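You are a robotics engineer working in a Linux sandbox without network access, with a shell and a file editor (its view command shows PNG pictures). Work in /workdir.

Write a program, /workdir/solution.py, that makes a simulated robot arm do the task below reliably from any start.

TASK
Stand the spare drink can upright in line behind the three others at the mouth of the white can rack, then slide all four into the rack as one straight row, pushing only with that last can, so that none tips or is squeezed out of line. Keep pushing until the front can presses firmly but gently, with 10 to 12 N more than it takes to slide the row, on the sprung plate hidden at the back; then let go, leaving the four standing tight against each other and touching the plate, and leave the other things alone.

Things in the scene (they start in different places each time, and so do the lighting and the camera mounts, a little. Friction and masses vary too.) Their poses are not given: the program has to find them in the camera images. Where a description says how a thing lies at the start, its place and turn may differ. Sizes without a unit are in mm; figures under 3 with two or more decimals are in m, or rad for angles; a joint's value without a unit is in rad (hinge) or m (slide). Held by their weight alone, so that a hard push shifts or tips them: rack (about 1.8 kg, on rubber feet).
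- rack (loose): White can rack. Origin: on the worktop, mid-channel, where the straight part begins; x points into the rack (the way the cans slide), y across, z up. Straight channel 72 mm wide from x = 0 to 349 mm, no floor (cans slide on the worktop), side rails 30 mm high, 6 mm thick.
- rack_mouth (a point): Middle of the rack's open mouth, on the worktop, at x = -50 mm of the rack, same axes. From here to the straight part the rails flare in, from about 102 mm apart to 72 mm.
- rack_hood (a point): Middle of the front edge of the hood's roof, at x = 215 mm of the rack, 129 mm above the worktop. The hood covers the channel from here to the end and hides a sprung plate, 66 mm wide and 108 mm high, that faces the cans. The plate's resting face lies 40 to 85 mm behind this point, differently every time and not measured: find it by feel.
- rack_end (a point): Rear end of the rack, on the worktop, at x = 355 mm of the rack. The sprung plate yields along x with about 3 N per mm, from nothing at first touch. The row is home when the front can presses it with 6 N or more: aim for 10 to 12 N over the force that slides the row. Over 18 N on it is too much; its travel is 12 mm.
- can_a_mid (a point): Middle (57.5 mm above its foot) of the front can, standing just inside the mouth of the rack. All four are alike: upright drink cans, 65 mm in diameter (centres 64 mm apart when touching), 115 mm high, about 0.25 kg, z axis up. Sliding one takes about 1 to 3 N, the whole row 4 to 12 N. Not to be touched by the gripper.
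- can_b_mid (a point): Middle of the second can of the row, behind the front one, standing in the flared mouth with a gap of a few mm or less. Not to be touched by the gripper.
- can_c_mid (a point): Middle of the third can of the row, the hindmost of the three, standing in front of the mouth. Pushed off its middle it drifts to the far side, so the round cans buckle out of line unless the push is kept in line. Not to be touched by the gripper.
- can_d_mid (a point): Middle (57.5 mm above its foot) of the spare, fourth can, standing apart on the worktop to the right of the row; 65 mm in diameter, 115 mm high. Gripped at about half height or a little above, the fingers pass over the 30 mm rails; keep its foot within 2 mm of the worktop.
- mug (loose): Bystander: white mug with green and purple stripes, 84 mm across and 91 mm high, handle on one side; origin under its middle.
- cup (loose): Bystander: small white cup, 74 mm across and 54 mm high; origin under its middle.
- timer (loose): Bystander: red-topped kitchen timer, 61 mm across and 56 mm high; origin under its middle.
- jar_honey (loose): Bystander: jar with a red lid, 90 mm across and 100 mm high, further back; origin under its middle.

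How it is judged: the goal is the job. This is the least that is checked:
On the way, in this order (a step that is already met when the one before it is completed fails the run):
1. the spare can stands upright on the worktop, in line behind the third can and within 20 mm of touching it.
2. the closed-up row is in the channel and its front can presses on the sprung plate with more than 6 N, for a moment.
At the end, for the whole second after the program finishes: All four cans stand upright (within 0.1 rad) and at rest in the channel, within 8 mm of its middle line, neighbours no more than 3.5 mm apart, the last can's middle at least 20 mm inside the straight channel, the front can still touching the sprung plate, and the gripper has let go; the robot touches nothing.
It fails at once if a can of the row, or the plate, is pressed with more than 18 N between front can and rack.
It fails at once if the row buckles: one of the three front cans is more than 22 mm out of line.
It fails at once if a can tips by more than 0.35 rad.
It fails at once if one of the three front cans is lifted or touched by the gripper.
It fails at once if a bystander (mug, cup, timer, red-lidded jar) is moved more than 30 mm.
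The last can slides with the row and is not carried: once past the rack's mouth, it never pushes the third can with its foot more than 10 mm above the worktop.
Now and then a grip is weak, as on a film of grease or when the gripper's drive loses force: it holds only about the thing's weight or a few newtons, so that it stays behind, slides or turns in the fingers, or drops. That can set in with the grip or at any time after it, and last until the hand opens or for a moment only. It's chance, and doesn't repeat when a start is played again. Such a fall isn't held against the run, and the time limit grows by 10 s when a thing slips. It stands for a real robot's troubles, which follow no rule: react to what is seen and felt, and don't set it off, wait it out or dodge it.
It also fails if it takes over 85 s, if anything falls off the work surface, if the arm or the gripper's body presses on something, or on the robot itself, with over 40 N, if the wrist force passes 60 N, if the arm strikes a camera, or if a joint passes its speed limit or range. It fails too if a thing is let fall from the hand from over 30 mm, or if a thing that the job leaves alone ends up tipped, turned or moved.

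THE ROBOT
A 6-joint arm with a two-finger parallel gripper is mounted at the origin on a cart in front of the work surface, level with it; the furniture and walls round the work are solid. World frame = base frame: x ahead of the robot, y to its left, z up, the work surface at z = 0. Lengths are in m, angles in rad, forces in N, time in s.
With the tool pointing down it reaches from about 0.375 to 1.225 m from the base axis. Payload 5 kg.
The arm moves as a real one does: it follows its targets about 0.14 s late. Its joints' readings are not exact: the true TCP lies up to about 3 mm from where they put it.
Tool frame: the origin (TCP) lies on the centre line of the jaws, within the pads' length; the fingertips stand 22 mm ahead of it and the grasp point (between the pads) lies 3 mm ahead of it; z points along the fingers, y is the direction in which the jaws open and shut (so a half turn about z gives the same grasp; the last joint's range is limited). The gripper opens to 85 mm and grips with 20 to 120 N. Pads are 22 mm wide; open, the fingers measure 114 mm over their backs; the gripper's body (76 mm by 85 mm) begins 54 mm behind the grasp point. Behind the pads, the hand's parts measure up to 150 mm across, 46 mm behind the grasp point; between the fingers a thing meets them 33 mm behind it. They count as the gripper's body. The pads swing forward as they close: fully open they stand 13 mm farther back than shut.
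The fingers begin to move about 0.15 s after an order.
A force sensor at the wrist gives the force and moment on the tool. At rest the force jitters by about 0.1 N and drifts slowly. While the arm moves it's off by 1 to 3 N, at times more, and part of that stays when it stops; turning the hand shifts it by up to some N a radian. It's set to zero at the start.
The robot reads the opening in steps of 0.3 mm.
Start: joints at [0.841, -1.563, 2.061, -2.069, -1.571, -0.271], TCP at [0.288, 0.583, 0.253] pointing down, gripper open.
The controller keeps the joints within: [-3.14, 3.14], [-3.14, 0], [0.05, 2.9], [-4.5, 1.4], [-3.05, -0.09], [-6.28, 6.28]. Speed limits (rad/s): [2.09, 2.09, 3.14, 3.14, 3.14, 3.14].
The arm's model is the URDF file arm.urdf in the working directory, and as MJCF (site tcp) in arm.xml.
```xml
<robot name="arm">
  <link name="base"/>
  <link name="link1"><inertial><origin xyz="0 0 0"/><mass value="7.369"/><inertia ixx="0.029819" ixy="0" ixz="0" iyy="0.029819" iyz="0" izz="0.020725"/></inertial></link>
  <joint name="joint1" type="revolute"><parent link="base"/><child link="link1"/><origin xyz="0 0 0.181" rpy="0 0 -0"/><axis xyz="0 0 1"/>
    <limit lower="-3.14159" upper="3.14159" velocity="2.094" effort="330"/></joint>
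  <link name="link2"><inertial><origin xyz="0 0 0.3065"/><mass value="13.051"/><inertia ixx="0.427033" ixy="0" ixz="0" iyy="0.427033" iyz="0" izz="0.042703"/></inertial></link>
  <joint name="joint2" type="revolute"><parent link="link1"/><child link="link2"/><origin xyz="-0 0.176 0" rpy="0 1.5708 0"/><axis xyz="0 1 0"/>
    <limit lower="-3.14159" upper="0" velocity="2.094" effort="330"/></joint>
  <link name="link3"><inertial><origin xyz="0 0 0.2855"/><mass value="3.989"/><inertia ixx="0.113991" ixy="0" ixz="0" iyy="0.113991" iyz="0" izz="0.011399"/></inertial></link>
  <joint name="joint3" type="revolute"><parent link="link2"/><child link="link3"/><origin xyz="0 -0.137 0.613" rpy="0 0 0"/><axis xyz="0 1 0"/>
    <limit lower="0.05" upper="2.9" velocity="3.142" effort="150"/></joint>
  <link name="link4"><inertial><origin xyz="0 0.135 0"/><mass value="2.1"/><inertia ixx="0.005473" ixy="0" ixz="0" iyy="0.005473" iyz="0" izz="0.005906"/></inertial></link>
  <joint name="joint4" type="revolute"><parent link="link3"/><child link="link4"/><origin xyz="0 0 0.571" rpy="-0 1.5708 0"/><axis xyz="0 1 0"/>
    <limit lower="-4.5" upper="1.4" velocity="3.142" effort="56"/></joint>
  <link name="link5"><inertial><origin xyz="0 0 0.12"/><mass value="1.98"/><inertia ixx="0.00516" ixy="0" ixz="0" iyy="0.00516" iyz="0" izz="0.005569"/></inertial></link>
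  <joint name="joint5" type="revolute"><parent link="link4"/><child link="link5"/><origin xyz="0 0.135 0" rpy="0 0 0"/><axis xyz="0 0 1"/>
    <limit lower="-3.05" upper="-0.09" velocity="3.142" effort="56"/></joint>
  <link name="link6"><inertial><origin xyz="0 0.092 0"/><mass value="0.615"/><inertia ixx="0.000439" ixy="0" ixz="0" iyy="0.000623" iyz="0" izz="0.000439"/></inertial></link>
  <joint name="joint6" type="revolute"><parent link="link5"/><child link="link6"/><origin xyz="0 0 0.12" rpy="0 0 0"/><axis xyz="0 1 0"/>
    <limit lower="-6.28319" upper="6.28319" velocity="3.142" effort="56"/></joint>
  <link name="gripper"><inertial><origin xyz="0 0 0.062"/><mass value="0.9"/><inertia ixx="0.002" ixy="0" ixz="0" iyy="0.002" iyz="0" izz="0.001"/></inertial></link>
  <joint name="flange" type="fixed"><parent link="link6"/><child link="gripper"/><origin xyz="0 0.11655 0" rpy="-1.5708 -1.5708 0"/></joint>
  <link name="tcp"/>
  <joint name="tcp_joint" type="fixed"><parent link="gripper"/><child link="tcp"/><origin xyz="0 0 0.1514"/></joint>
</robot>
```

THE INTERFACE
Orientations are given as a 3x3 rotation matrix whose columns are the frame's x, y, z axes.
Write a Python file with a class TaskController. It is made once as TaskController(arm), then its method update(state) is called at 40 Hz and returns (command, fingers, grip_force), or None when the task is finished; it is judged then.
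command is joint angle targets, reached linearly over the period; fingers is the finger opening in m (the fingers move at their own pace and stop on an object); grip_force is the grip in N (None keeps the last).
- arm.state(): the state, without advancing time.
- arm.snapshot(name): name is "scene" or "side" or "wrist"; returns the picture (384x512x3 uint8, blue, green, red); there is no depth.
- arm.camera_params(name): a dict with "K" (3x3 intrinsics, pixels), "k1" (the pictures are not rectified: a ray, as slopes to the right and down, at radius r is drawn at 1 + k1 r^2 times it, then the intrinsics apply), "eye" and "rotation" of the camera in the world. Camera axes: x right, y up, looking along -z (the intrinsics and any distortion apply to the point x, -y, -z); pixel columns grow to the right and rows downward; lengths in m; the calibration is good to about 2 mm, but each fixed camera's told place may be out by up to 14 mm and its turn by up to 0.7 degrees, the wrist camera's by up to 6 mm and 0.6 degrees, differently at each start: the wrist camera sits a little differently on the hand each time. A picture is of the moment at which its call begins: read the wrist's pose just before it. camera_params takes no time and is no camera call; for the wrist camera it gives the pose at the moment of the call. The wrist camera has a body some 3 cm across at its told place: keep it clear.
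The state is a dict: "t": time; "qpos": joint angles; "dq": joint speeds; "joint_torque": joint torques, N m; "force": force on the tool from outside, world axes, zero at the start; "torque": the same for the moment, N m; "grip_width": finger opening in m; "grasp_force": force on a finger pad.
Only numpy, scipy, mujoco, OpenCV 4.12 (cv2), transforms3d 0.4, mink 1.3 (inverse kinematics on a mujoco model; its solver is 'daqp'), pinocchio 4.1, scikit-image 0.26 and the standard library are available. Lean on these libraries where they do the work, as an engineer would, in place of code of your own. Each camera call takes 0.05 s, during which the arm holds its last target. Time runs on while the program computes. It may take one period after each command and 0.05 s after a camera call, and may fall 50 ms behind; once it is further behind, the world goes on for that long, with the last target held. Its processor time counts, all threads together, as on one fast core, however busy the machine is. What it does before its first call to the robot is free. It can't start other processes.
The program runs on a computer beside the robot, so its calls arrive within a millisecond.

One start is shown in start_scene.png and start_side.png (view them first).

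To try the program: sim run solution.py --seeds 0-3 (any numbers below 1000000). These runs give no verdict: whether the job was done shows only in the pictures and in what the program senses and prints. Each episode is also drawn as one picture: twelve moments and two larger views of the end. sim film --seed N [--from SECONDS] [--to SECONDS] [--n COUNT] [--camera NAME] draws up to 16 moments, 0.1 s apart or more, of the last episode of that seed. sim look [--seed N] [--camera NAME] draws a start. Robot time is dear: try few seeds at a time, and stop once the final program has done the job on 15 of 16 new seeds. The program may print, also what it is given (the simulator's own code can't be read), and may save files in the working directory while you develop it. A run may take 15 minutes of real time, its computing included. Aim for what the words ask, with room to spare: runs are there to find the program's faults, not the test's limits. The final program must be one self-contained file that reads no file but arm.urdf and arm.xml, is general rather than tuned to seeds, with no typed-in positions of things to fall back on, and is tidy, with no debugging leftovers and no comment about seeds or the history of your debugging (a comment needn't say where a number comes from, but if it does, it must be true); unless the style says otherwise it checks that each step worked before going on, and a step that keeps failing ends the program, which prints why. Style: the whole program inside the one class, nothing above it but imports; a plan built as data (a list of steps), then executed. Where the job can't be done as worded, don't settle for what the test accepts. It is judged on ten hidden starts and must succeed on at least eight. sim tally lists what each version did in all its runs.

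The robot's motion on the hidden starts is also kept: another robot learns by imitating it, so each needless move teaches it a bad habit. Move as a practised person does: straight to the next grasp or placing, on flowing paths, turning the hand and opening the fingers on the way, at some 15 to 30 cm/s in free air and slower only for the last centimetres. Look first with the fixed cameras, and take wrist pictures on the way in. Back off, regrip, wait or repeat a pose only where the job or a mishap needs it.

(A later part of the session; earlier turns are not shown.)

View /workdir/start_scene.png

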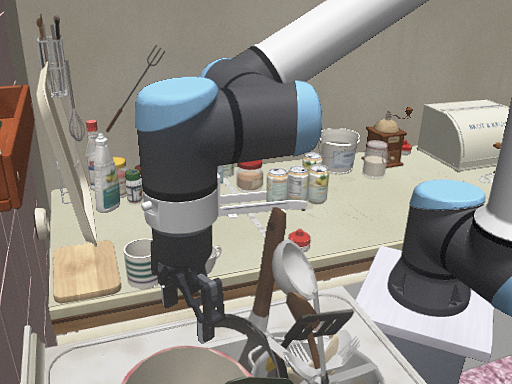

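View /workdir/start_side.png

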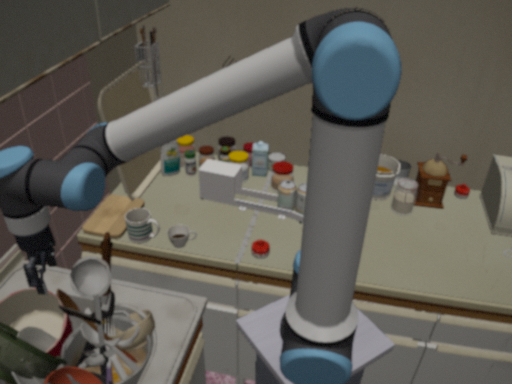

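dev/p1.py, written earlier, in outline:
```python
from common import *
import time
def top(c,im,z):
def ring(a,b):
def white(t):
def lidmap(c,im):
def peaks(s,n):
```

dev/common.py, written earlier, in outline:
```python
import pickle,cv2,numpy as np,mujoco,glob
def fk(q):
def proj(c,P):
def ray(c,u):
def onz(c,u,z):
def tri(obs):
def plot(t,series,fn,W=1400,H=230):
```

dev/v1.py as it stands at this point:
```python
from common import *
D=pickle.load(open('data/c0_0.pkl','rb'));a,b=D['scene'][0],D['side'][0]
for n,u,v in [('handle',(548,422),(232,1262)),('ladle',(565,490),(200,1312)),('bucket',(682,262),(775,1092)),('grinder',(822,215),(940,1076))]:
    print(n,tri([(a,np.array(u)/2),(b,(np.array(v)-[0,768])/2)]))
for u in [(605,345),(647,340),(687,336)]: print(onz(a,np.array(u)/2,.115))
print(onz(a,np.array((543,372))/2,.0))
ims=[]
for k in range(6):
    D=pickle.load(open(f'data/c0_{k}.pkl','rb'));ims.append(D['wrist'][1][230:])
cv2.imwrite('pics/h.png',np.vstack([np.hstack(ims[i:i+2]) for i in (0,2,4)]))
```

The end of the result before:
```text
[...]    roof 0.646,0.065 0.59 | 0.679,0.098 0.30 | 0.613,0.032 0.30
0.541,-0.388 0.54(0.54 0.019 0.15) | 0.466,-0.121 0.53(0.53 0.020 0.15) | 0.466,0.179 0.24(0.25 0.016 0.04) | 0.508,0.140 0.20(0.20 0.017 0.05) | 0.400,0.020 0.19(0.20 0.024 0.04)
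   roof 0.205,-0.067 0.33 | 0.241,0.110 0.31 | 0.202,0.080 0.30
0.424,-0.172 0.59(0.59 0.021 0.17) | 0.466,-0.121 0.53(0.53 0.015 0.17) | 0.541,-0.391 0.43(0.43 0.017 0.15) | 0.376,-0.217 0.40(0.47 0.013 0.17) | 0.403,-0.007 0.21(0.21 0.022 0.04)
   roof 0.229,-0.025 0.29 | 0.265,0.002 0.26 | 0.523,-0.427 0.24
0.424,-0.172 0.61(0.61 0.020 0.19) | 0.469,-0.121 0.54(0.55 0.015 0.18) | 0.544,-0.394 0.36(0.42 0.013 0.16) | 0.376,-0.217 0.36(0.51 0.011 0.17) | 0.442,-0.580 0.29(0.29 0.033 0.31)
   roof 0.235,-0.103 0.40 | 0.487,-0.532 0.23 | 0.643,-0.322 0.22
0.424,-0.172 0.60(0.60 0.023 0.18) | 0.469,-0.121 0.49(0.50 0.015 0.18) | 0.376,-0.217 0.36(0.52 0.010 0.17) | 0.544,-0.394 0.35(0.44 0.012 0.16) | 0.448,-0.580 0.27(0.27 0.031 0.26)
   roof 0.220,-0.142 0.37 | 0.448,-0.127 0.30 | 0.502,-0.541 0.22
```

```bash
cd /workdir; cat > dev/p2.py <<'E'
from p1 import *
from scipy.optimize import least_squares
from scipy.spatial.transform import Rotation as Ro
def rim(c,im,xy,R=.0268,reach=.008,z=.115):
    res=.0005;g=np.arange(-int((.03+reach)/res),int((.03+reach)/res)+1)*res;U,V=np.meshgrid(g,g)
    u=proj(c,np.stack([xy[0]+U,xy[1]+V,U*0+z],-1)).astype(np.float32)
    t=cv2.remap(im[...,0].astype(np.float32),u[...,0],u[...,1],cv2.INTER_LINEAR,borderMode=cv2.BORDER_REPLICATE)
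    rid=np.clip((cv2.GaussianBlur(t,(0,0),.8)-cv2.GaussianBlur(t,(0,0),3))/(np.percentile(t,80)),-.06,.06)/.06
    r=np.hypot(*np.mgrid[-60:61,-60:61])*res;k=np.exp(-.5*((r-R)/.0005)**2).astype(np.float32);k/=k.sum()
    s=cv2.matchTemplate(rid,k,cv2.TM_CCORR);i,j=np.unravel_index(s.argmax(),s.shape)
    w=np.clip(s-.8*s[i,j],0,None);I,J=np.indices(s.shape);w[np.hypot(I-i,J-j)>3]=0
    o=np.array([(w*J).sum(),(w*I).sum()])/w.sum()-(len(s)-1)/2
    s2=s.copy();s2[np.hypot(I-i,J-j)<4]=-1
    return xy+o*res,s[i,j],s2.max()
if __name__=='__main__':
  for f in sorted(glob.glob('data/c1_*')):
    P=[p for p in pickle.load(open(f,'rb'))['pics'] if p[0]=='wrist'][1:]
    cans=[np.array([X[i],Y[i]]) for i,v in peaks(sum(lidmap(p[3],p[4])[0] for p in P[2:7]),4)]
    obs=[];prof=[]
    for p in P:
        for k,xy in enumerate(cans):
            u=proj(p[3],np.r_[xy,.115])
            if not(30<u[0]<482 and 30<u[1]<260):continue
            x,s,s2=rim(p[3],p[4],xy,reach=.014);prof.append([rim(p[3],p[4],x,R)[1] for R in np.arange(.0255,.0285,.0003)])
            obs.append((p,k,proj(p[3],np.r_[x,.115]),s,s2))
    print(np.mean(prof,0).round(2));print([f'{o[3]:.2f}/{o[4]:.2f}' for o in obs])
    def cam(p,v):
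        hp,R=fk(p[2]['qpos']);c=dict(p[3]);c['eye']=c['eye']+R@v[:3];c['rotation']=R@Ro.from_rotvec(v[3:6]).as_matrix()@R.T@c['rotation'];return c
    def res(v): return np.r_[np.concatenate([(onz(cam(p,v),u,.115)[:2]-v[6+2*k:8+2*k])/.0003 for p,k,u,s,_ in obs]),v[:3]/.005,v[3:6]/.008]
    r=least_squares(res,np.r_[np.zeros(6),np.ravel(cans)],loss='soft_l1',x_scale=.001)
    print('mount',r.x[:6]*1e3,'rms mm',np.std(r.fun[:-6])*.3,np.abs(r.fun[:-6]).max()*.3)
    # pads
    im=np.max([p[4][...,1] for p in P[1:7]],0);c=cam(P[6],r.x);hp,R=fk(P[6][2]['qpos']);c['eye']=R.T@(c['eye']-hp);c['rotation']=R.T@c['rotation']
    pickle.dump((im,c,r.x),open(f.replace('c1_','pad_'),'wb'))
E
python dev/p2.py
cat > dev/v4.py <<'E'
from common import *
o=[]
for f in sorted(glob.glob('data/pad_*')):
    im,c,v=pickle.load(open(f,'rb'));row=[]
    for z in (.009,.004):
        gy=np.arange(-.07,.07,.0002);gx=np.arange(.025,-.025,-.0002);Y,X=np.meshgrid(gy,gx)
        u=proj(c,np.stack([X,Y,X*0+z],-1)).astype(np.float32);t=cv2.cvtColor(cv2.remap(im,u[...,0],u[...,1],cv2.INTER_LINEAR),8)
        for y in(-.0427,.0427): cv2.line(t,(int((y+.07)/.0002),0),(int((y+.07)/.0002),250),(0,0,255))
        for x in(-.011,.011): cv2.line(t,(0,int((.025-x)/.0002)),(700,int((.025-x)/.0002)),(0,0,255))
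        row.append(t)
    o.append(np.hstack(row))
cv2.imwrite('pics/h.png',np.vstack(o))
E
python dev/v4.py
```

View /workdir/pics/h.png

```text
[0.3  0.28 0.28 0.39 0.66 0.8  0.78 0.6  0.36 0.29 0.27]
['0.74/0.38', '0.86/0.35', '0.77/0.34', '0.77/0.37', '0.78/0.28', '0.81/0.36', '0.75/0.25', '0.70/0.35', '0.75/0.17', '0.78/0.26', '0.76/0.33', '0.81/0.41', '0.59/0.32', '0.68/0.37', '0.52/0.30', '0.61/0.27', '0.71/0.30', '0.70/0.32', '0.53/0.26', '0.70/0.25', '0.68/0.24', '0.66/0.33']
mount [ 3.5369  1.8016  2.2818 -4.3698 -3.5633 -5.4622] rms mm 0.12009446466738277 0.330201352392312
[0.29 0.28 0.28 0.37 0.61 0.8  0.83 0.71 0.46 0.29 0.28]
['0.79/0.32', '0.78/0.39', '0.79/0.40', '0.79/0.31', '0.71/0.38', '0.76/0.33', '0.72/0.41', '0.70/0.25', '0.66/0.38', '0.70/0.35', '0.74/0.40', '0.72/0.27', '0.59/0.40', '0.57/0.33', '0.53/0.25', '0.54/0.31', '0.50/0.39', '0.45/0.40']
mount [ 0.7251 -2.5357  3.0241 -4.7012 -2.7349 -8.3282] rms mm 0.1158529768955471 0.39377663062845075
[0.29 0.28 0.28 0.41 0.66 0.79 0.76 0.61 0.4  0.33 0.31]
['0.80/0.38', '0.68/0.26', '0.76/0.24', '0.82/0.33', '0.75/0.30', '0.72/0.31', '0.76/0.34', '0.75/0.26', '0.74/0.31', '0.67/0.31', '0.74/0.26', '0.66/0.33', '0.51/0.27', '0.45/0.32', '0.75/0.41', '0.65/0.36']
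mount [ 4.6607 -3.955   2.3657 -6.362  -3.8048 -6.6146] rms mm 0.09907318555599405 0.3871128374361432
[0.27 0.27 0.34 0.57 0.75 0.77 0.64 0.44 0.34 0.31 0.3 ]
['0.61/0.27', '0.71/0.26', '0.76/0.29', '0.76/0.30', '0.84/0.37', '0.78/0.33', '0.73/0.26', '0.79/0.43', '0.78/0.33', '0.75/0.25', '0.71/0.27', '0.85/0.39', '0.82/0.39', '0.80/0.38', '0.72/0.28', '0.74/0.31']
mount [  5.2274  -2.2323   1.2701   5.5201  -4.2212 -11.8044] rms mm 0.13494194913850355 0.3565625748523927
```

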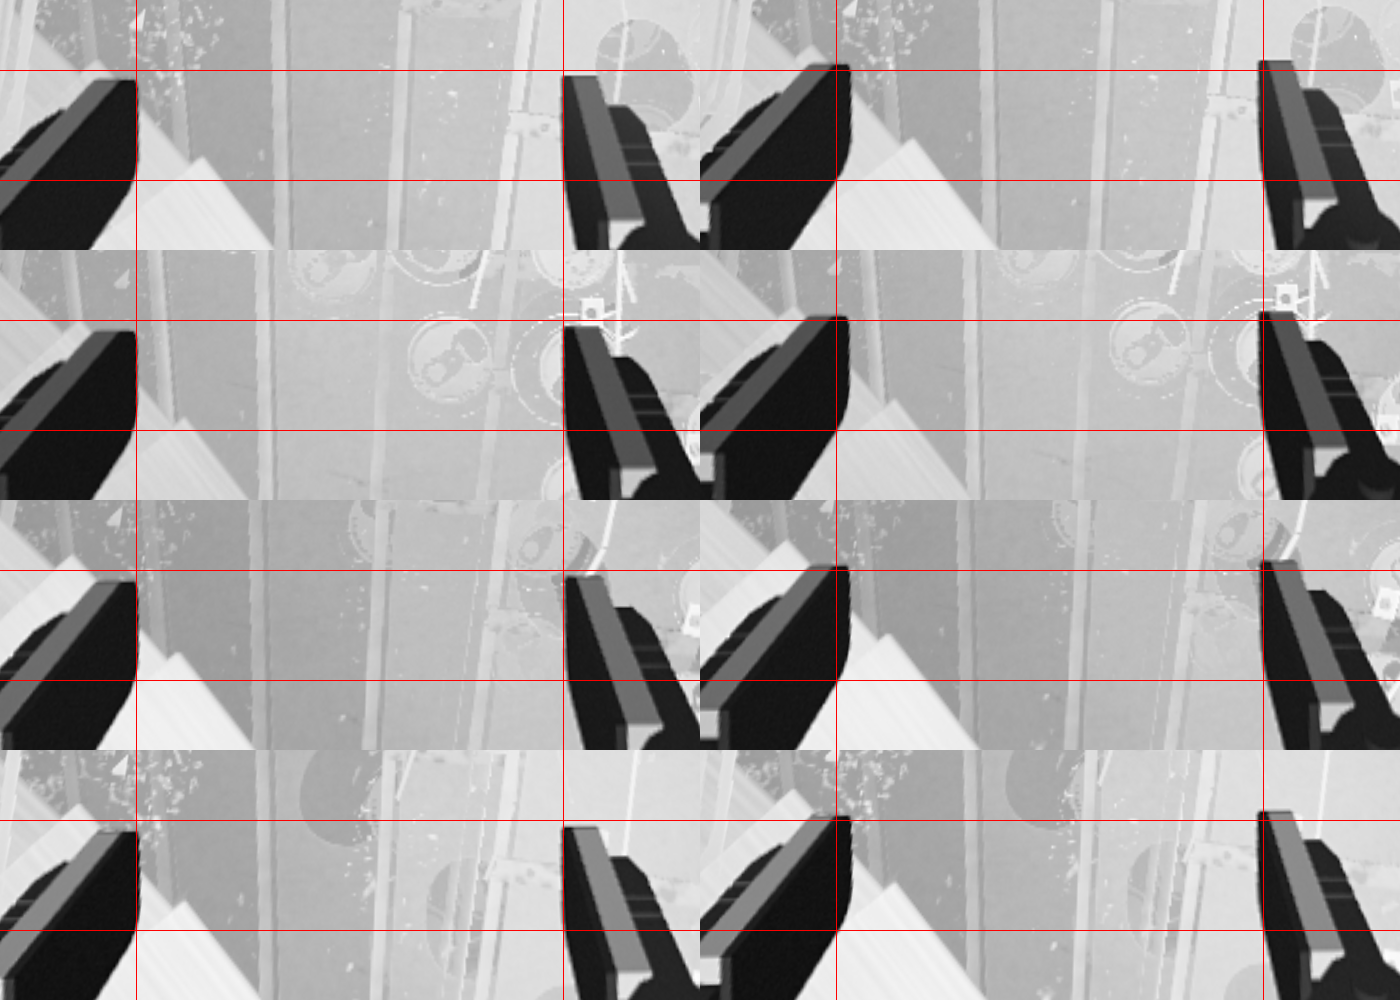

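```bash
cd /workdir; cat > solution.py <<'E'
from collections import deque
from types import SimpleNamespace

import cv2
import mink
import mujoco
import numpy as np
from scipy.optimize import least_squares
from scipy.spatial.transform import Rotation


class TaskController:
    """Stands the spare can behind the row and pushes the row home with it.

    The hand points down throughout, so a hand pose is (x, y, z, yaw). Frames on the
    worktop are (x, y, yaw). Every step of the plan is a generator that yields once per
    control period and returns None when it worked, or else the reason why it did not.
    """

    DT = 0.025
    TRIES = 5

    CAN_WIDTH, CAN_PITCH, CAN_HEIGHT, RIM_RADIUS = 0.065, 0.064, 0.115, 0.0271
    RAIL_Y, RAIL_Z, RAIL_WIDTH = 0.039, 0.030, 0.006
    ROOF_FRONT, ROOF_REAR, ROOF_Z, ROOF_WIDTH = 0.215, 0.355, 0.129, 0.084
    PLATE_NEAREST, PLATE_FARTHEST, PLATE_RATE = 0.255, 0.300, 3000.0
    ROW_AT_START = (0.020, -0.046, -0.112)  # rough places of the three cans along the rack

    OPEN, GRIP_FORCE = 0.085, 100.0
    TIP_FRONT, TIP_INNER, TIP_Z = 0.0092, 0.0428, 0.009  # open fingertips, in the tool frame
    GRASP_Z = 0.091  # TCP height that leaves the lid a few mm clear of the palm
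    HOVER = 0.0008  # of the held can's foot while it slides with the row

    def __init__(self, arm):
        self.arm = arm
        cv2.setNumThreads(1)
        model = mujoco.MjModel.from_xml_path("arm.xml")
        self.sensed, self.commanded = mink.Configuration(model), mink.Configuration(model)
        self.tool_task = mink.FrameTask("tcp", "site", position_cost=1.0, orientation_cost=1.0)
        self.ik_limits = [mink.ConfigurationLimit(model)]

        self.plan = [
            dict(do=self.find_rack_roughly),
            dict(do=self.fly_in_and_survey, args=dict(height=0.29, speed=0.28)),
            dict(do=self.reach_spare, args=dict(speed=0.20)),
            dict(do=self.grip, mend=self.regrip),
            dict(do=self.stand_behind_row, args=dict(lift=0.012, gap=0.009, speed=0.16), mend=self.regrip),
            dict(do=self.slide_row_in, args=dict(steering_speed=0.03, speed=0.06), mend=self.regrip),
            dict(do=self.press_plate, args=dict(force=11.0, speed=0.010), mend=self.regrip),
            dict(do=self.ease_off, args=dict(speed=0.005)),
            dict(do=self.let_go, args=dict(height=0.17, speed=0.15)),
        ]

        self.mount = np.zeros(6)  # correction to the wrist camera's place and turn, tool frame
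        self.rack = None
        self.cans = None  # world xy of the front, second, third and spare can
        self.views = []
        self.fingers = self.OPEN
        self.floor_z = self.GRASP_Z  # TCP height at which the held can's foot is on the worktop
        self.force_zero = np.zeros(3)
        self.forces = deque(maxlen=40)
        self.script = None

    # ------------------------------------------------------------------ execution

    def update(self, state):
        self._sense(state)
        if self.script is None:
            self.commanded.update(state["qpos"])
            self.smoothing, self.head_start, self.clock = 18, 0, state["t"]
            self._halt(self.hand)
            self.script = self._execute()
        if next(self.script, "finished") == "finished":
            return None
        return self._joints_for(self._advance()), self.fingers, self.GRIP_FORCE

    def _execute(self):
        for step in self.plan:
            name = step["do"].__name__
            for attempt in range(1, self.TRIES + 1):
                trouble = yield from step["do"](**step.get("args", {}))
                if trouble is None:
                    break
                print(f"{self.now:.1f} s, {name}: {trouble}")
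                if "mend" not in step or attempt == self.TRIES:
                    print(f"Stopped: {name} failed.")
                    return
                trouble = yield from step["mend"]()
                if trouble is not None:
                    print(f"Stopped: could not recover, {trouble}.")
                    return
        print("Done: the row is home.")

    # ------------------------------------------------------------------ steps

    def find_rack_roughly(self):
        """Matches the hood's roof (side camera) and the row's lids (scene camera) together."""
        for _ in range(3):
            scene, side = self._snapshot("scene"), self._snapshot("side")
            cell = 0.005
            grid = self._grid((0.55, 0.0), (0.40, 0.55), cell)
            lids = cv2.dilate(self._lid_scores(scene, grid, cell), np.ones((3, 3)))
            roof_white = self._whiteness(self._top_view(side, grid, self.ROOF_Z))
            best = 0.0
            for coarse_yaw in np.arange(-1.5, 1.6, 0.2):
                roof = cv2.dilate(self._roof_scores(roof_white, coarse_yaw, cell), np.ones((7, 7)))
                for yaw in coarse_yaw + np.array([-0.067, 0.0, 0.067]):
                    along = self._heading(yaw) / cell
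                    parts = [self._shifted(lids, x * along) for x in self.ROW_AT_START]
                    hood = self._shifted(roof, (self.ROOF_FRONT + self.ROOF_REAR) / 2 * along)
                    score = sum(parts) * hood
                    peak = np.unravel_index(score.argmax(), score.shape)
                    if score[peak] > best:
                        best, self.rack = score[peak], np.r_[grid[peak], yaw]
            if best > 0.15:
                return None
            yield
        return "the fixed cameras show no rack with a row of cans"

    def fly_in_and_survey(self, height, speed):
        """Passes along the rack toward the spare can's side, taking wrist pictures."""
        over_hood = self._rack_pose(0.27, 0.07, height)
        outward = self.hand[:2] / np.linalg.norm(self.hand[:2])
        clear_of_dishes = 0.75 * self.hand + 0.25 * over_hood
        clear_of_dishes[:3] += [*(0.05 * outward), 0.04]
        self.route = [(clear_of_dishes, speed), (over_hood, speed),
                      (self._rack_pose(0.03, -0.02, height), 0.8 * speed),
                      (self._rack_pose(-0.05, -0.13, height - 0.04), 0.6 * speed)]

        cell = 0.003
        grid = self._grid(self._to_world(self.rack, (-0.02, -0.10)), (0.30, 0.30), cell)
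        lids = np.zeros(grid.shape[:2], np.float32)
        for x in (0.31, 0.24, 0.17, 0.10, 0.04, 0.0):
            while self._to_frame(self.rack, self.hand)[0] > x:
                yield
            self.views.append((yield from self._wrist_view()))
            lids += self._lid_scores(self.views[-1], grid, cell)
        yield
        trouble = self._pick_out_things(lids, grid)
        if trouble:
            return trouble
        self.route = [(self._over_spare(0.21), 0.6 * speed)]
        for view in self.views:
            yield
            self._measure(view)
        self.fingertips = self._measure_fingertips()
        yield
        return self._fit()

    def reach_spare(self, speed):
        """Comes down over the spare can, refining everything from one closer picture."""
        self.route = [(self._over_spare(0.21), speed), (self._over_spare(0.145), speed)]
        while len(self.route) > 1:
            yield
        self.views.append((yield from self._wrist_view()))
        self._measure(self.views[-1])
        yield
        trouble = self._fit()
        if trouble:
            return trouble
        yield from self._move([(self._over_spare(0.145), speed), (self._over_spare(self.GRASP_Z), 0.09)])
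        return None

    def grip(self):
        """Closes on the can under the hand, unless it is held already."""
        if self.fingers < self.OPEN:
            return None
        self.fingers = 0.0
        widths = deque(maxlen=5)
        for _ in range(80):
            yield
            widths.append(self.state["grip_width"])
            if widths[0] < self.OPEN - 0.008 and np.ptp(widths) < 0.0004:
                break
        if abs(widths[-1] - self.CAN_WIDTH) > 0.005:
            return f"the fingers stopped at {widths[-1] * 1000:.0f} mm, not on the can"
        self.floor_z = self.hand[2]
        view = yield from self._wrist_view()
        self._remember_held_lid(view)
        return None

    def regrip(self):
        """Sets the can down, opens the hand, centres it on the can again and closes."""
        return "not yet"
        yield

    def stand_behind_row(self, lift, gap, speed):
        """Carries the can low round the back of the row and sets it down in line."""
        def behind(back, aside, rise):
            x, y = self._to_frame(self.rack, self.cans[2])
            return self._rack_pose(x - self.CAN_PITCH - gap - back, y + aside, self.floor_z + rise)

        self.smoothing = 18
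        route = [(self.lead + [0, 0, lift, 0], 0.06)]
        aside = self._to_frame(self.rack, self.hand)[1] - self._to_frame(self.rack, self.cans[2])[1]
        if abs(aside) > 0.03:
            route.append((behind(0.008, np.clip(aside, -0.12, 0.12), lift), speed))
        self.route = route + [(behind(0.002, 0.0, lift), speed), (behind(0.0, 0.0, 0.002), 0.04)]
        while self._moving():
            yield from self._wait(0.15)
            view = yield from self._wrist_view()
            trouble = self._check_hold(view)
            if trouble:
                return trouble
        yield from self._wait(0.2)

        self.smoothing = 4
        carried = self._force(4)[2]
        self.velocity = np.array([0, 0, -0.005, 0])
        while self._force(2)[2] - carried < 3.0:
            if self.hand[2] < self.floor_z - 0.004:
                return "the can's foot does not meet the worktop"
            yield
        self.floor_z = self.hand[2]
        self._halt(np.r_[self.lead[:2], self.floor_z, self.lead[3]])
        yield from self._wait(0.15)
        self.force_zero = self.force_zero + self._force(3) * [1, 1, 0]
        view = yield from self._wrist_view()
        if not self._track_third_can(view):
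            return "the third can is not in front of the spare"
        return self._check_hold(view)

    def slide_row_in(self, steering_speed, speed):
        """Pushes the row to just short of the plate, steering the third can into the mouth."""
        self.smoothing = 6
        end = self._spare_x_at(self.PLATE_NEAREST) - 0.016
        while self._to_frame(self.rack, self.lead)[0] < end:
            third = self._to_frame(self.rack, self.cans[2])
            for _ in range(6):
                x = self._to_frame(self.rack, self.lead)[0]
                # A pushed can drifts away from the pusher's side, so push from beyond its offset.
                room = np.interp(x, [-0.11, -0.06], [0.012, 0.0])
                pace = np.interp(x, [-0.10, -0.06, end - 0.015, end], [steering_speed, speed, speed, 0.012])
                self._slide(pace, np.clip(2.0 * third[1], -room, room))
                if self._push_force(4) > 24.0:
                    return "the row is jammed"
                yield
            view = yield from self._wrist_view()
            trouble = self._check_hold(view)
            if trouble:
                return trouble
            if not self._track_third_can(view):
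                return "the third can is not in front of the spare"
        return None

    def press_plate(self, force, speed):
        """Feels for the plate, then presses it by `force` more than the row's sliding force."""
        self.smoothing = 6
        places, pushes = [], []
        last = self._spare_x_at(self.PLATE_FARTHEST) + 0.010
        while True:
            x = self._to_frame(self.rack, self.hand)[0]
            places.append(x)
            pushes.append(self._push_force(1))
            if x > last:
                return "no plate was felt"
            earlier = [f for p, f in zip(places, pushes) if x - 0.018 < p < x - 0.003]
            if len(earlier) > 8 and self._push_force(4) > np.median(earlier) + 3.0:
                break
            self._slide(speed, 0.0)
            yield
        sliding = np.median(earlier)
        felt = x
        while self._push_force(4) < sliding + force:
            if self._to_frame(self.rack, self.hand)[0] > felt + 0.0045:
                break
            self._slide(0.002, 0.0)
            yield
        self._halt(np.r_[self.hand[:2], self.lead[2:]])
        print(f"Pressed with {self._push_force(4) - sliding:.1f} N over {sliding:.1f} N of sliding force.")
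        return None

    def ease_off(self, speed):
        """Lets the spring push the row back gently, so that it cannot fling the cans apart."""
        start = self._to_frame(self.rack, self.hand)[0]
        while self._push_force(3) > 1.5 and self._to_frame(self.rack, self.hand)[0] > start - 0.005:
            self._slide(-speed, 0.0)
            yield
        self._halt(np.r_[self.hand[:2], self.lead[2:]])
        return None

    def let_go(self, height, speed):
        yield from self._open()
        self.smoothing = 14
        yield from self._move([(np.r_[self.lead[:2], height, self.lead[3]], speed)])
        view = yield from self._wrist_view()
        return None

    # ------------------------------------------------------------------ motion

    def _sense(self, state):
        self.state, self.now = state, state["t"]
        self.sensed.update(state["qpos"])
        tool = self.sensed.get_transform_frame_to_world("tcp", "site")
        self.tool_place, self.tool_turn = tool.translation().copy(), tool.rotation().as_matrix()
        self.hand = np.r_[self.tool_place, np.arctan2(self.tool_turn[1, 0], self.tool_turn[0, 0])]
        self.forces.append(np.array(state["force"]))

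    def _force(self, samples):
        return np.mean(list(self.forces)[-samples:], axis=0) - self.force_zero

    def _push_force(self, samples):
        return -self._force(samples)[:2] @ self._heading(self.rack[2])

    def _halt(self, pose):
        self.lead, self.route, self.velocity = pose.copy(), [], np.zeros(4)
        self.trail = deque([pose.copy()] * 20, maxlen=20)

    def _advance(self):
        """Moves a lead point along the route; the hand follows its smoothed trail."""
        due = round((self.now - self.clock) / self.DT) + 1 + self.head_start
        self.clock += due * self.DT
        for _ in range(min(due, 2)):
            if self.route:
                goal, speed = self.route[0]
                distance = np.linalg.norm((goal - self.lead) * [1, 1, 1, 0.1])
                if distance <= speed * self.DT:
                    self.lead = self.route.pop(0)[0]
                else:
                    self.lead = self.lead + (goal - self.lead) * speed * self.DT / distance
            else:
                self.lead = self.lead + self.velocity * self.DT
            self.trail.append(self.lead)
        weights = np.hanning(self.smoothing + 2)[1:-1]
        return np.average(list(self.trail)[-self.smoothing:], axis=0, weights=weights)

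    def _joints_for(self, pose):
        turn = mink.SO3.from_z_radians(pose[3]) @ mink.SO3.from_x_radians(np.pi)
        self.tool_task.set_target(mink.SE3.from_rotation_and_translation(turn, pose[:3]))
        for _ in range(2):
            rates = mink.solve_ik(self.commanded, [self.tool_task], self.DT, "daqp", 1e-8, limits=self.ik_limits)
            self.commanded.integrate_inplace(rates, self.DT)
        return self.commanded.q

    def _moving(self):
        return bool(self.route) or np.abs(self.trail[-self.smoothing] - self.lead).max() > 1e-6

    def _move(self, route):
        self.route = route
        while self._moving() or np.linalg.norm(self.hand[:3] - self.lead[:3]) > 0.001:
            yield

    def _wait(self, seconds):
        for _ in range(round(seconds / self.DT)):
            yield

    def _open(self):
        self.fingers = self.OPEN
        for _ in range(60):
            if self.state["grip_width"] > self.OPEN - 0.003:
                break
            yield

    def _slide(self, speed, y):
        """Sets the velocity along the rack, closing in on offset y and the sliding height."""
        sideways = np.clip(8.0 * (y - self._to_frame(self.rack, self.lead)[1]), -0.02, 0.02)
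        rise = 6.0 * (self.floor_z + self.HOVER - self.lead[2])
        self.velocity = np.r_[self._turn(self.rack[2]) @ [speed, sideways], rise, 0.0]

    def _rack_pose(self, x, y, z):
        return np.r_[self._to_world(self.rack, (x, y)), z, self.rack[2]]

    def _over_spare(self, z):
        return np.r_[self.cans[3], z, self.rack[2]]

    def _spare_x_at(self, plate_x):
        return plate_x - 3.5 * self.CAN_PITCH

    # ------------------------------------------------------------------ plane geometry

    @staticmethod
    def _heading(yaw):
        return np.array([np.cos(yaw), np.sin(yaw)])

    @staticmethod
    def _turn(yaw):
        return np.array([[np.cos(yaw), -np.sin(yaw)], [np.sin(yaw), np.cos(yaw)]])

    def _to_world(self, frame, points):
        return np.asarray(points) @ self._turn(frame[2]).T + frame[:2]

    def _to_frame(self, frame, points):
        return (np.asarray(points)[..., :2] - frame[:2]) @ self._turn(frame[2])

    @staticmethod
    def _grid(centre, half, cell):
        counts = np.round(np.broadcast_to(half, 2) / cell)
        xs, ys = (np.arange(-n, n + 1, dtype=np.float32) * np.float32(cell) for n in counts)
        return np.dstack(np.meshgrid(xs, ys)) + np.float32(centre)

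    @staticmethod
    def _shifted(image, by):
        return cv2.warpAffine(image, np.float32([[1, 0, -by[0]], [0, 1, -by[1]]]), image.shape[::-1])

    # ------------------------------------------------------------------ cameras

    def _snapshot(self, name):
        """A picture with its camera's told pose, relative to what carries the camera."""
        self._sense(self.arm.state())
        told = self.arm.camera_params(name)
        on_hand = name == "wrist"
        place, turn = (self.tool_place, self.tool_turn) if on_hand else (np.zeros(3), np.eye(3))
        image = self.arm.snapshot(name)
        self._sense(self.arm.state())
        return SimpleNamespace(
            image=image, level=np.percentile(image[::8, ::8, 1], 90), K=told["K"], k1=told["k1"],
            on_hand=on_hand, place=place, turn=turn, marks=[],
            eye=turn.T @ (told["eye"] - place), axes=turn.T @ told["rotation"] * [1, -1, -1])

    def _wrist_view(self):
        """The target runs one period ahead first, to even out the hold during the picture."""
        self.head_start = 1
        yield
        self.head_start = 0
        return self._snapshot("wrist")

    def _in_hand(self, view):
        """The same picture, as seen from an upright frame at the TCP."""
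        return SimpleNamespace(**{**vars(view), "place": np.zeros(3), "turn": np.diag([1.0, -1, -1]), "marks": []})

    def _camera(self, view):
        mount = self.mount if view.on_hand else np.zeros(6)
        return (view.place + view.turn @ (view.eye + mount[:3]),
                view.turn @ Rotation.from_rotvec(mount[3:]).as_matrix() @ view.axes)

    def _pixels(self, view, points, z):
        eye, axes = self._camera(view)
        local = (points - np.float32(eye[:2])) @ np.float32(axes[:2]) + np.float32((z - eye[2]) * axes[2])
        depth = np.maximum(local[..., 2], 1e-3)
        x, y = np.clip(local[..., 0] / depth, -1, 1), np.clip(local[..., 1] / depth, -1, 1)
        bend = 1 + view.k1 * (x * x + y * y)
        return np.float32(view.K[0, 0] * x * bend + view.K[0, 2]), np.float32(view.K[1, 1] * y * bend + view.K[1, 2])

    def _top_view(self, view, points, z):
        """The picture's colours at points of the level plane z; about 1 where it is bright."""
        return np.float32(cv2.remap(view.image, *self._pixels(view, points, z), cv2.INTER_LINEAR)) / np.float32(view.level)

    # ------------------------------------------------------------------ finding things

    @staticmethod
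    def _whiteness(colours):
        b, g, r = cv2.split(colours)
        return np.maximum(3 * np.minimum(np.minimum(b, g), r) - 2 * np.maximum(np.maximum(b, g), r), 0)

    def _lid_scores(self, view, grid, cell):
        """High on a white disc with a dark drinking hole and an orange band round it."""
        colours = self._top_view(view, grid, self.CAN_HEIGHT)
        radius = np.linalg.norm(self._grid((0, 0), 0.042, cell), axis=2)

        def ring(inner, outer):
            inside = np.float32((radius >= inner) & (radius < outer))
            return inside / inside.sum()

        b, g, r = cv2.split(colours)
        orange = np.clip(np.minimum(r - g, g - b) / (r + 0.1), 0, 0.15)
        dark = cv2.morphologyEx(g, cv2.MORPH_BLACKHAT, np.ones((int(0.011 / cell) * 2 + 1,) * 2))
        disc = cv2.filter2D(self._whiteness(colours), -1, ring(0, 0.023) - ring(0.029, 0.038))
        band = cv2.filter2D(orange, -1, ring(0.027, 0.042) - ring(0, 0.020))
        hole = cv2.filter2D(dark, -1, ring(0, 0.020))
        return np.maximum(disc, 0) * np.clip(band / 0.015, 0, 1) * np.clip(hole / 0.06, 0, 1)

    def _roof_scores(self, white, yaw, cell):
        """High at the middle of a white rectangle of the roof's size."""
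        local = np.abs(self._to_frame(np.array([0, 0, yaw]), self._grid((0, 0), 0.10, cell)))
        outside = (local - [(self.ROOF_REAR - self.ROOF_FRONT) / 2, self.ROOF_WIDTH / 2]).max(axis=2)
        roof, border = np.float32(outside < 0), np.float32((outside > 0) & (outside < 0.015))
        return np.maximum(cv2.filter2D(white, -1, roof / roof.sum() - border / border.sum()), 0)

    def _pick_out_things(self, lids, grid):
        """First wrist-camera estimate of the four cans and the rack."""
        x, y = np.moveaxis(self._to_frame(self.rack, grid), 2, 0)
        row, free = [], (np.abs(y) < 0.05) & (np.abs(x - self.ROW_AT_START[1]) < 0.12)
        for region in (free, free, free, (y < -0.08) & (y > -0.36) & (np.abs(x + 0.04) < 0.20)):
            score = lids * region
            peak = np.unravel_index(score.argmax(), score.shape)
            if score[peak] < 0.25:
                return "a can was not found"
            row.append(np.float64(grid[peak]))
            free &= np.linalg.norm(grid - grid[peak], axis=2) > 0.05
        self.cans = np.array(sorted(row[:3], key=lambda can: -self._to_frame(self.rack, can)[0]) + row[3:])

        cell, middle = 0.003, (self.ROOF_FRONT + self.ROOF_REAR) / 2
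        around = self._grid(self._to_world(self.rack, (middle, 0)), 0.15, cell)
        score = sum(self._roof_scores(self._whiteness(self._top_view(view, around, self.ROOF_Z)), self.rack[2], cell)
                    for view in self.views[:2])
        roof = around[np.unravel_index(score.argmax(), score.shape)]
        if abs(np.linalg.norm(roof - self.cans[0]) - middle + self.ROW_AT_START[0]) > 0.04:
            return "the hood was not found"
        yaw = np.arctan2(*(roof - self.cans[0])[::-1])
        self.rack = np.r_[roof - middle * self._heading(yaw), yaw]
        return None

    def _find_rim(self, view, guess, reach, z=CAN_HEIGHT):
        """Centre of the lid's thin bright rim near `guess`, and how well it matches (0 to 1)."""
        cell = 0.0005
        blue = self._top_view(view, self._grid(guess, 0.030 + reach, cell), z)[..., 0]
        ridge = np.clip((cv2.GaussianBlur(blue, (0, 0), 0.8) - cv2.GaussianBlur(blue, (0, 0), 3)) / 0.05, -1, 1)
        radius = np.linalg.norm(self._grid((0, 0), 0.030, cell), axis=2)
        rim = np.float32(np.exp(-0.5 * ((radius - self.RIM_RADIUS) / cell) ** 2))
        score = cv2.matchTemplate(ridge, rim / rim.sum(), cv2.TM_CCORR)
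        places = self._grid(guess, reach, cell)
        peak = np.unravel_index(score.argmax(), score.shape)
        weights = np.maximum(score - 0.8 * score[peak], 0) * (np.linalg.norm(places - places[peak], axis=2) < 3 * cell)
        return np.average(places.reshape(-1, 2), axis=0, weights=weights.ravel() + 1e-9), score[peak]

    def _find_edge(self, view, frame, point, normal, length, z, reach, width=None):
        """A straight edge that darkens along `normal`, or a bright strip if `width` is given.

        Returns its world place near `point` of the frame, or None if it is not clearly seen.
        """
        cell = 0.0005
        strip = self._grid((0, 0), (reach + 0.006, length / 2), cell)[::3]
        points = self._to_world(frame, point + strip @ [normal, (-normal[1], normal[0])])
        colours = self._top_view(view, points, z)
        if colours.max(axis=2).min() == 0:
            return None
        profile = np.median(colours[..., 0], axis=0)
        fall = -np.convolve(profile, [1, 2, 1, 0, -1, -2, -1], "same") / 4
        if width:
            half = round(width / 2 / cell)
            fall = 2 * np.sqrt(np.maximum(np.roll(fall, -half), 0) * np.maximum(-np.roll(fall, half), 0))
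        offsets = strip[0, :, 0]
        fall[np.abs(offsets) > reach] = 0
        if fall.max() < 0.10:
            return None
        weights = np.maximum(fall - 0.6 * fall.max(), 0) * (np.abs(offsets - offsets[fall.argmax()]) < 0.002)
        return self._to_world(frame, point + np.average(offsets, weights=weights) * np.array(normal))

    def _mark(self, view, seen, z, body, point, normal, sigma):
        """Notes that the ray through `seen` meets the line (point, normal) of a body."""
        eye, axes = self._camera(view)
        ray = view.axes @ axes.T @ (np.r_[seen, z] - eye)
        view.marks.append((view.place, view.turn, view.eye, ray, z, body, point, normal, sigma))

    def _measure(self, view):
        """Marks the lids, the rails and the roof's front edge in one wrist picture."""
        eye = self._camera(view)[0]
        for body, can in enumerate(self.cans):
            centre, match = self._find_rim(view, can, 0.008)
            if match > 0.5:
                for normal in ((1, 0), (0, 1)):
                    self._mark(view, centre, self.CAN_HEIGHT, body, (0, 0), normal, 0.0003)

        lines = [((x, y), (0, 1), 0.03, self.RAIL_Z, self.RAIL_WIDTH)
                 for x in (0.025, 0.075, 0.125, 0.175) for y in (-self.RAIL_Y, self.RAIL_Y)]
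        lines.append(((self.ROOF_FRONT, 0), (-1, 0), 0.04, self.ROOF_Z, None))
        for point, normal, length, z, width in lines:
            spot = self._to_world(self.rack, point)
            sight = spot + np.outer(np.linspace(0, max(self.CAN_HEIGHT - z, 0) / (eye[2] - z), 5), eye[:2] - spot)
            if width and np.linalg.norm(sight[:, None] - self.cans, axis=2).min() < 0.037:
                continue
            seen = self._find_edge(view, self.rack, np.array(point), normal, length, z, 0.010, width)
            if seen is not None:
                self._mark(view, seen, z, 4, point, normal, 0.0006)

    def _measure_fingertips(self):
        """Marks the open fingertips, which tie the wrist camera to the hand."""
        view = self._in_hand(self.views[0])
        view.image = np.max([v.image for v in self.views], axis=0)  # dark only where the fingers are
        view.image = view.image[..., [1, 1, 1]].copy()
        frame, z = np.zeros(3), -self.TIP_Z
        for side in (-1, 1):
            inner = np.array([0.0, side * self.TIP_INNER])
            seen = inner
            for length in (0.012, 0.008):
                seen = self._find_edge(view, frame, seen, (0, side), length, z, 0.010)
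                if seen is None:
                    break
                front = self._find_edge(view, frame, np.array([self.TIP_FRONT, seen[1] + side * 0.003]),
                                        (-1, 0), 0.003, z, 0.010)
                if front is None:
                    break
                seen = np.array([front[0] - self.TIP_FRONT, seen[1]])
            else:
                self._mark(view, seen, z, 5, inner, (0, 1), 0.0003)
                self._mark(view, front, z, 5, (self.TIP_FRONT, 0), (1, 0), 0.0005)
        return view

    def _fit(self):
        """Fits the camera mount, the cans and the rack to all marks together."""
        marks = [mark for view in self.views + [self.fingertips] for mark in view.marks]
        place, turn, eye, ray, z, body, point, normal, sigma = (np.array(column) for column in zip(*marks))
        start = np.r_[self.mount, self.cans.ravel(), self.rack]
        expected = np.r_[np.zeros(6), start[6:]]
        spread = np.r_[[0.004] * 3, [0.007] * 3, [0.02] * 10, 0.1]

        def misfit(values):
            origin = place + np.einsum("nij,nj->ni", turn, eye + values[:3])
            sight = np.einsum("nij,nj->ni", turn, ray @ cv2.Rodrigues(values[3:6])[0].T)
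            hit = origin[:, :2] + sight[:, :2] * ((z - origin[:, 2]) / sight[:, 2])[:, None]
            local = hit - np.r_[values[6:16], 0, 0].reshape(6, 2)[body]
            local[body == 4] = local[body == 4] @ self._turn(values[16])
            return np.r_[((local - point) * normal).sum(axis=1) / sigma, (values - expected) / spread]

        fit = least_squares(misfit, start, loss="soft_l1", x_scale=spread, ftol=1e-3, max_nfev=20)
        self.mount, self.cans, self.rack = fit.x[:6], fit.x[6:14].reshape(4, 2), fit.x[14:]
        agreeing = np.bincount(body[np.abs(fit.fun[:len(body)]) < 3], minlength=6)
        for count, needed, what in zip(agreeing[3:], (2, 8, 2), ("spare can", "rack", "fingertips")):
            if count < needed:
                return f"the wrist pictures do not agree on the {what}"
        return None

    # ------------------------------------------------------------------ watching the push

    def _remember_held_lid(self, view):
        pass

    def _check_hold(self, view):
        return None

    def _track_third_can(self, view):
        """Updates the place of the can just ahead of the held one."""
        x = self._to_frame(self.rack, view.place)[0] + self.CAN_PITCH
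        known = self._to_frame(self.rack, self.cans[2])
        centre, match = self._find_rim(view, self._to_world(self.rack, (max(x, known[0]), known[1])), 0.010)
        if match > 0.3:
            self.cans[2] = centre
        return match > 0.3
E
cat > dev/tail.py <<'E'

import pickle as _p, time as _t
_Base=TaskController
class TaskController(_Base):
    def __init__(s,arm):
        super().__init__(arm); s.L=[]; s.V=[]; s.E=[]; s.stepname=''; s.R=[]
        for st in s.plan:
            for k in ('do','mend'):
                if k in st: st[k]=s._wrap(st[k])
    def _wrap(s,f):
        def g(**k):
            s.E.append((s.now,f.__name__)); s.stepname=f.__name__
            return (yield from f(**k))
        g.__name__=f.__name__; return g
    def _snapshot(s,n):
        v=super()._snapshot(n); v.t=s.now; v.step=s.stepname; v.name=n; s.V.append(v); return v
    def _find_rim(s,v,*a,**k):
        r=super()._find_rim(v,*a,**k); s.R.append((v.t,v.step,a,r)); return r
    def update(s,st):
        t=_t.process_time()
        try: r=super().update(st)
        except Exception:
            import traceback; traceback.print_exc(); print(traceback.format_exc()); r=None
        s.L.append(dict(st,hand=s.hand,lead=s.lead.copy(),cpu=_t.process_time()-t,cans=None if s.cans is None else s.cans.copy(),zero=s.force_zero,rack=s.rack))
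        if r is None or len(s.L)%200==0:
            key=int(abs(s.V[0].eye[0])*1e5)
            if r is None: print('key',key,[(round(a,1),b) for a,b in s.E])
            _p.dump(dict(L=s.L,V=[vars(v) for v in s.V] if r is None else [],E=s.E,R=s.R,mount=s.mount,rack=s.rack,floor=s.floor_z),open(f'/workdir/data/r_{key}.pkl','wb')) if r is None else None
        return r
E
cat > dev/off.py <<'E'
from common import *
import sys,time,os;os.chdir('/workdir');sys.path.insert(0,'/workdir')
from solution import TaskController as T
class Arm:
    def state(s): return s.p[2]
    def camera_params(s,n): return s.P[n][3] if n in s.P else s.p[3]
    def snapshot(s,n): return s.P[n][4] if n in s.P else s.p[4]
for f in sorted(glob.glob('data/c1_*')):
    P=pickle.load(open(f,'rb'))['pics'];a=Arm();a.P={'scene':P[0],'side':P[1]};a.p=P[0];c=T(a)
    t=time.process_time();print(list(c.find_rack_roughly()),c.rack,time.process_time()-t)
    grid=c._grid(c._to_world(c.rack,(-.02,-.1)),(.3,.3),.003);lids=0
    for i in (4,5,6,7,8,9):
        a.p=P[i];t=time.process_time();c.views.append(c._snapshot('wrist'));lids=lids+c._lid_scores(c.views[-1],grid,.003)
    t1=time.process_time();print(c._pick_out_things(lids,grid),c.rack,t1-t,time.process_time()-t1)
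    for v in c.views: t=time.process_time();c._measure(v);print(len(v.marks),round(time.process_time()-t,3),end='; ')
    c.fingertips=c._measure_fingertips();t=time.process_time();print(len(c.fingertips.marks),c._fit(),time.process_time()-t)
    ref=pickle.load(open(f.replace('c1_','pad_'),'rb'))[2]
    print(' mount',c.mount*1e3,'\n ref  ',ref[:6]*1e3,c.rack,'\n cans',c._to_frame(c.rack,c.cans).ravel()*1e3,'\n ref ',c._to_frame(c.rack,ref[6:].reshape(4,2)).ravel()*1e3)
E
python dev/off.py
```

```text
[] [ 0.445 -0.23   0.9  ] 0.315240223
None [ 0.4755 -0.217   0.929 ] 0.03161349100000033 0.02290428099999975
7 0.045; 10 0.043; 14 0.043; 13 0.042; 12 0.041; 11 0.043; 4 None 0.05583256400000014
 mount [ 3.2017  1.7716  0.8207 -5.0967  0.4952 -7.9339] 
 ref   [ 3.5369  1.8016  2.2818 -4.3698 -3.5633 -5.4622] [ 0.4844 -0.2174  0.935 ] 
 cans [  27.3973   -0.1358  -39.2346   -2.0683 -106.9562    1.9562  -95.3808 -144.066 ] 
 ref  [  26.7911    0.5087  -39.7234   -1.331   -96.0535 -142.6611 -107.1526    2.7345]
[] [ 0.46  -0.13   0.767] 0.290382417
None [ 0.4485 -0.1424  0.8141] 0.030654157000000293 0.022459737999999785
7 0.043; 10 0.043; 14 0.044; 13 0.043; 11 0.045; 9 0.045; 4 None 0.061787428000000144
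 mount [  0.7338  -2.5165   2.349   -5.0316  -1.0809 -10.1434] 
 ref   [ 0.7251 -2.5357  3.0241 -4.7012 -2.7349 -8.3282] [ 0.4493 -0.141   0.8179] 
 cans [  27.2974   -0.264   -38.5187   -1.7852 -106.3263    0.6283 -118.2645 -241.2921] 
 ref  [  27.0093   -0.0664  -38.8141   -1.5229 -118.8437 -240.4039 -106.3823    0.9363]
[] [ 0.45 -0.09  0.7 ] 0.3158810449999998
None [ 0.4494 -0.1219  0.6284] 0.03300410499999984 0.023055448000000034
7 0.044; 9 0.043; 13 0.044; 12 0.041; 10 0.04; 7 0.039; 4 None 0.05257265599999972
 mount [ 4.3975 -4.7554  2.0475 -9.8753 -2.0991 -8.1188] 
 ref   [ 4.6607 -3.955   2.3657 -6.362  -3.8048 -6.6146] [ 0.4501 -0.1229  0.636 ] 
 cans [  54.5236    1.5881  -13.1545    2.2685  -79.6311   -2.2123 -141.7426 -263.8683] 
 ref  [  54.2837    2.0854  -13.3526    2.7976 -142.005  -262.783   -79.7721   -1.6343]
[] [ 0.395 -0.235  0.5  ] 0.29529715899999953
a can was not found [ 0.395 -0.235  0.5  ] 0.0315788579999996 0.002303775000000563
Traceback (most recent call last):
  File "/workdir/dev/off.py", line 15, in <module>
    for v in c.views: t=time.process_time();c._measure(v);print(len(v.marks),round(time.process_time()-t,3),end='; ')
                                            ~~~~~~~~~~^^^
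  File "/workdir/solution.py", line 538, in _measure
    for body, can in enumerate(self.cans):
                     ~~~~~~~~~^^^^^^^^^^^
TypeError: 'NoneType' object is not iterable
```

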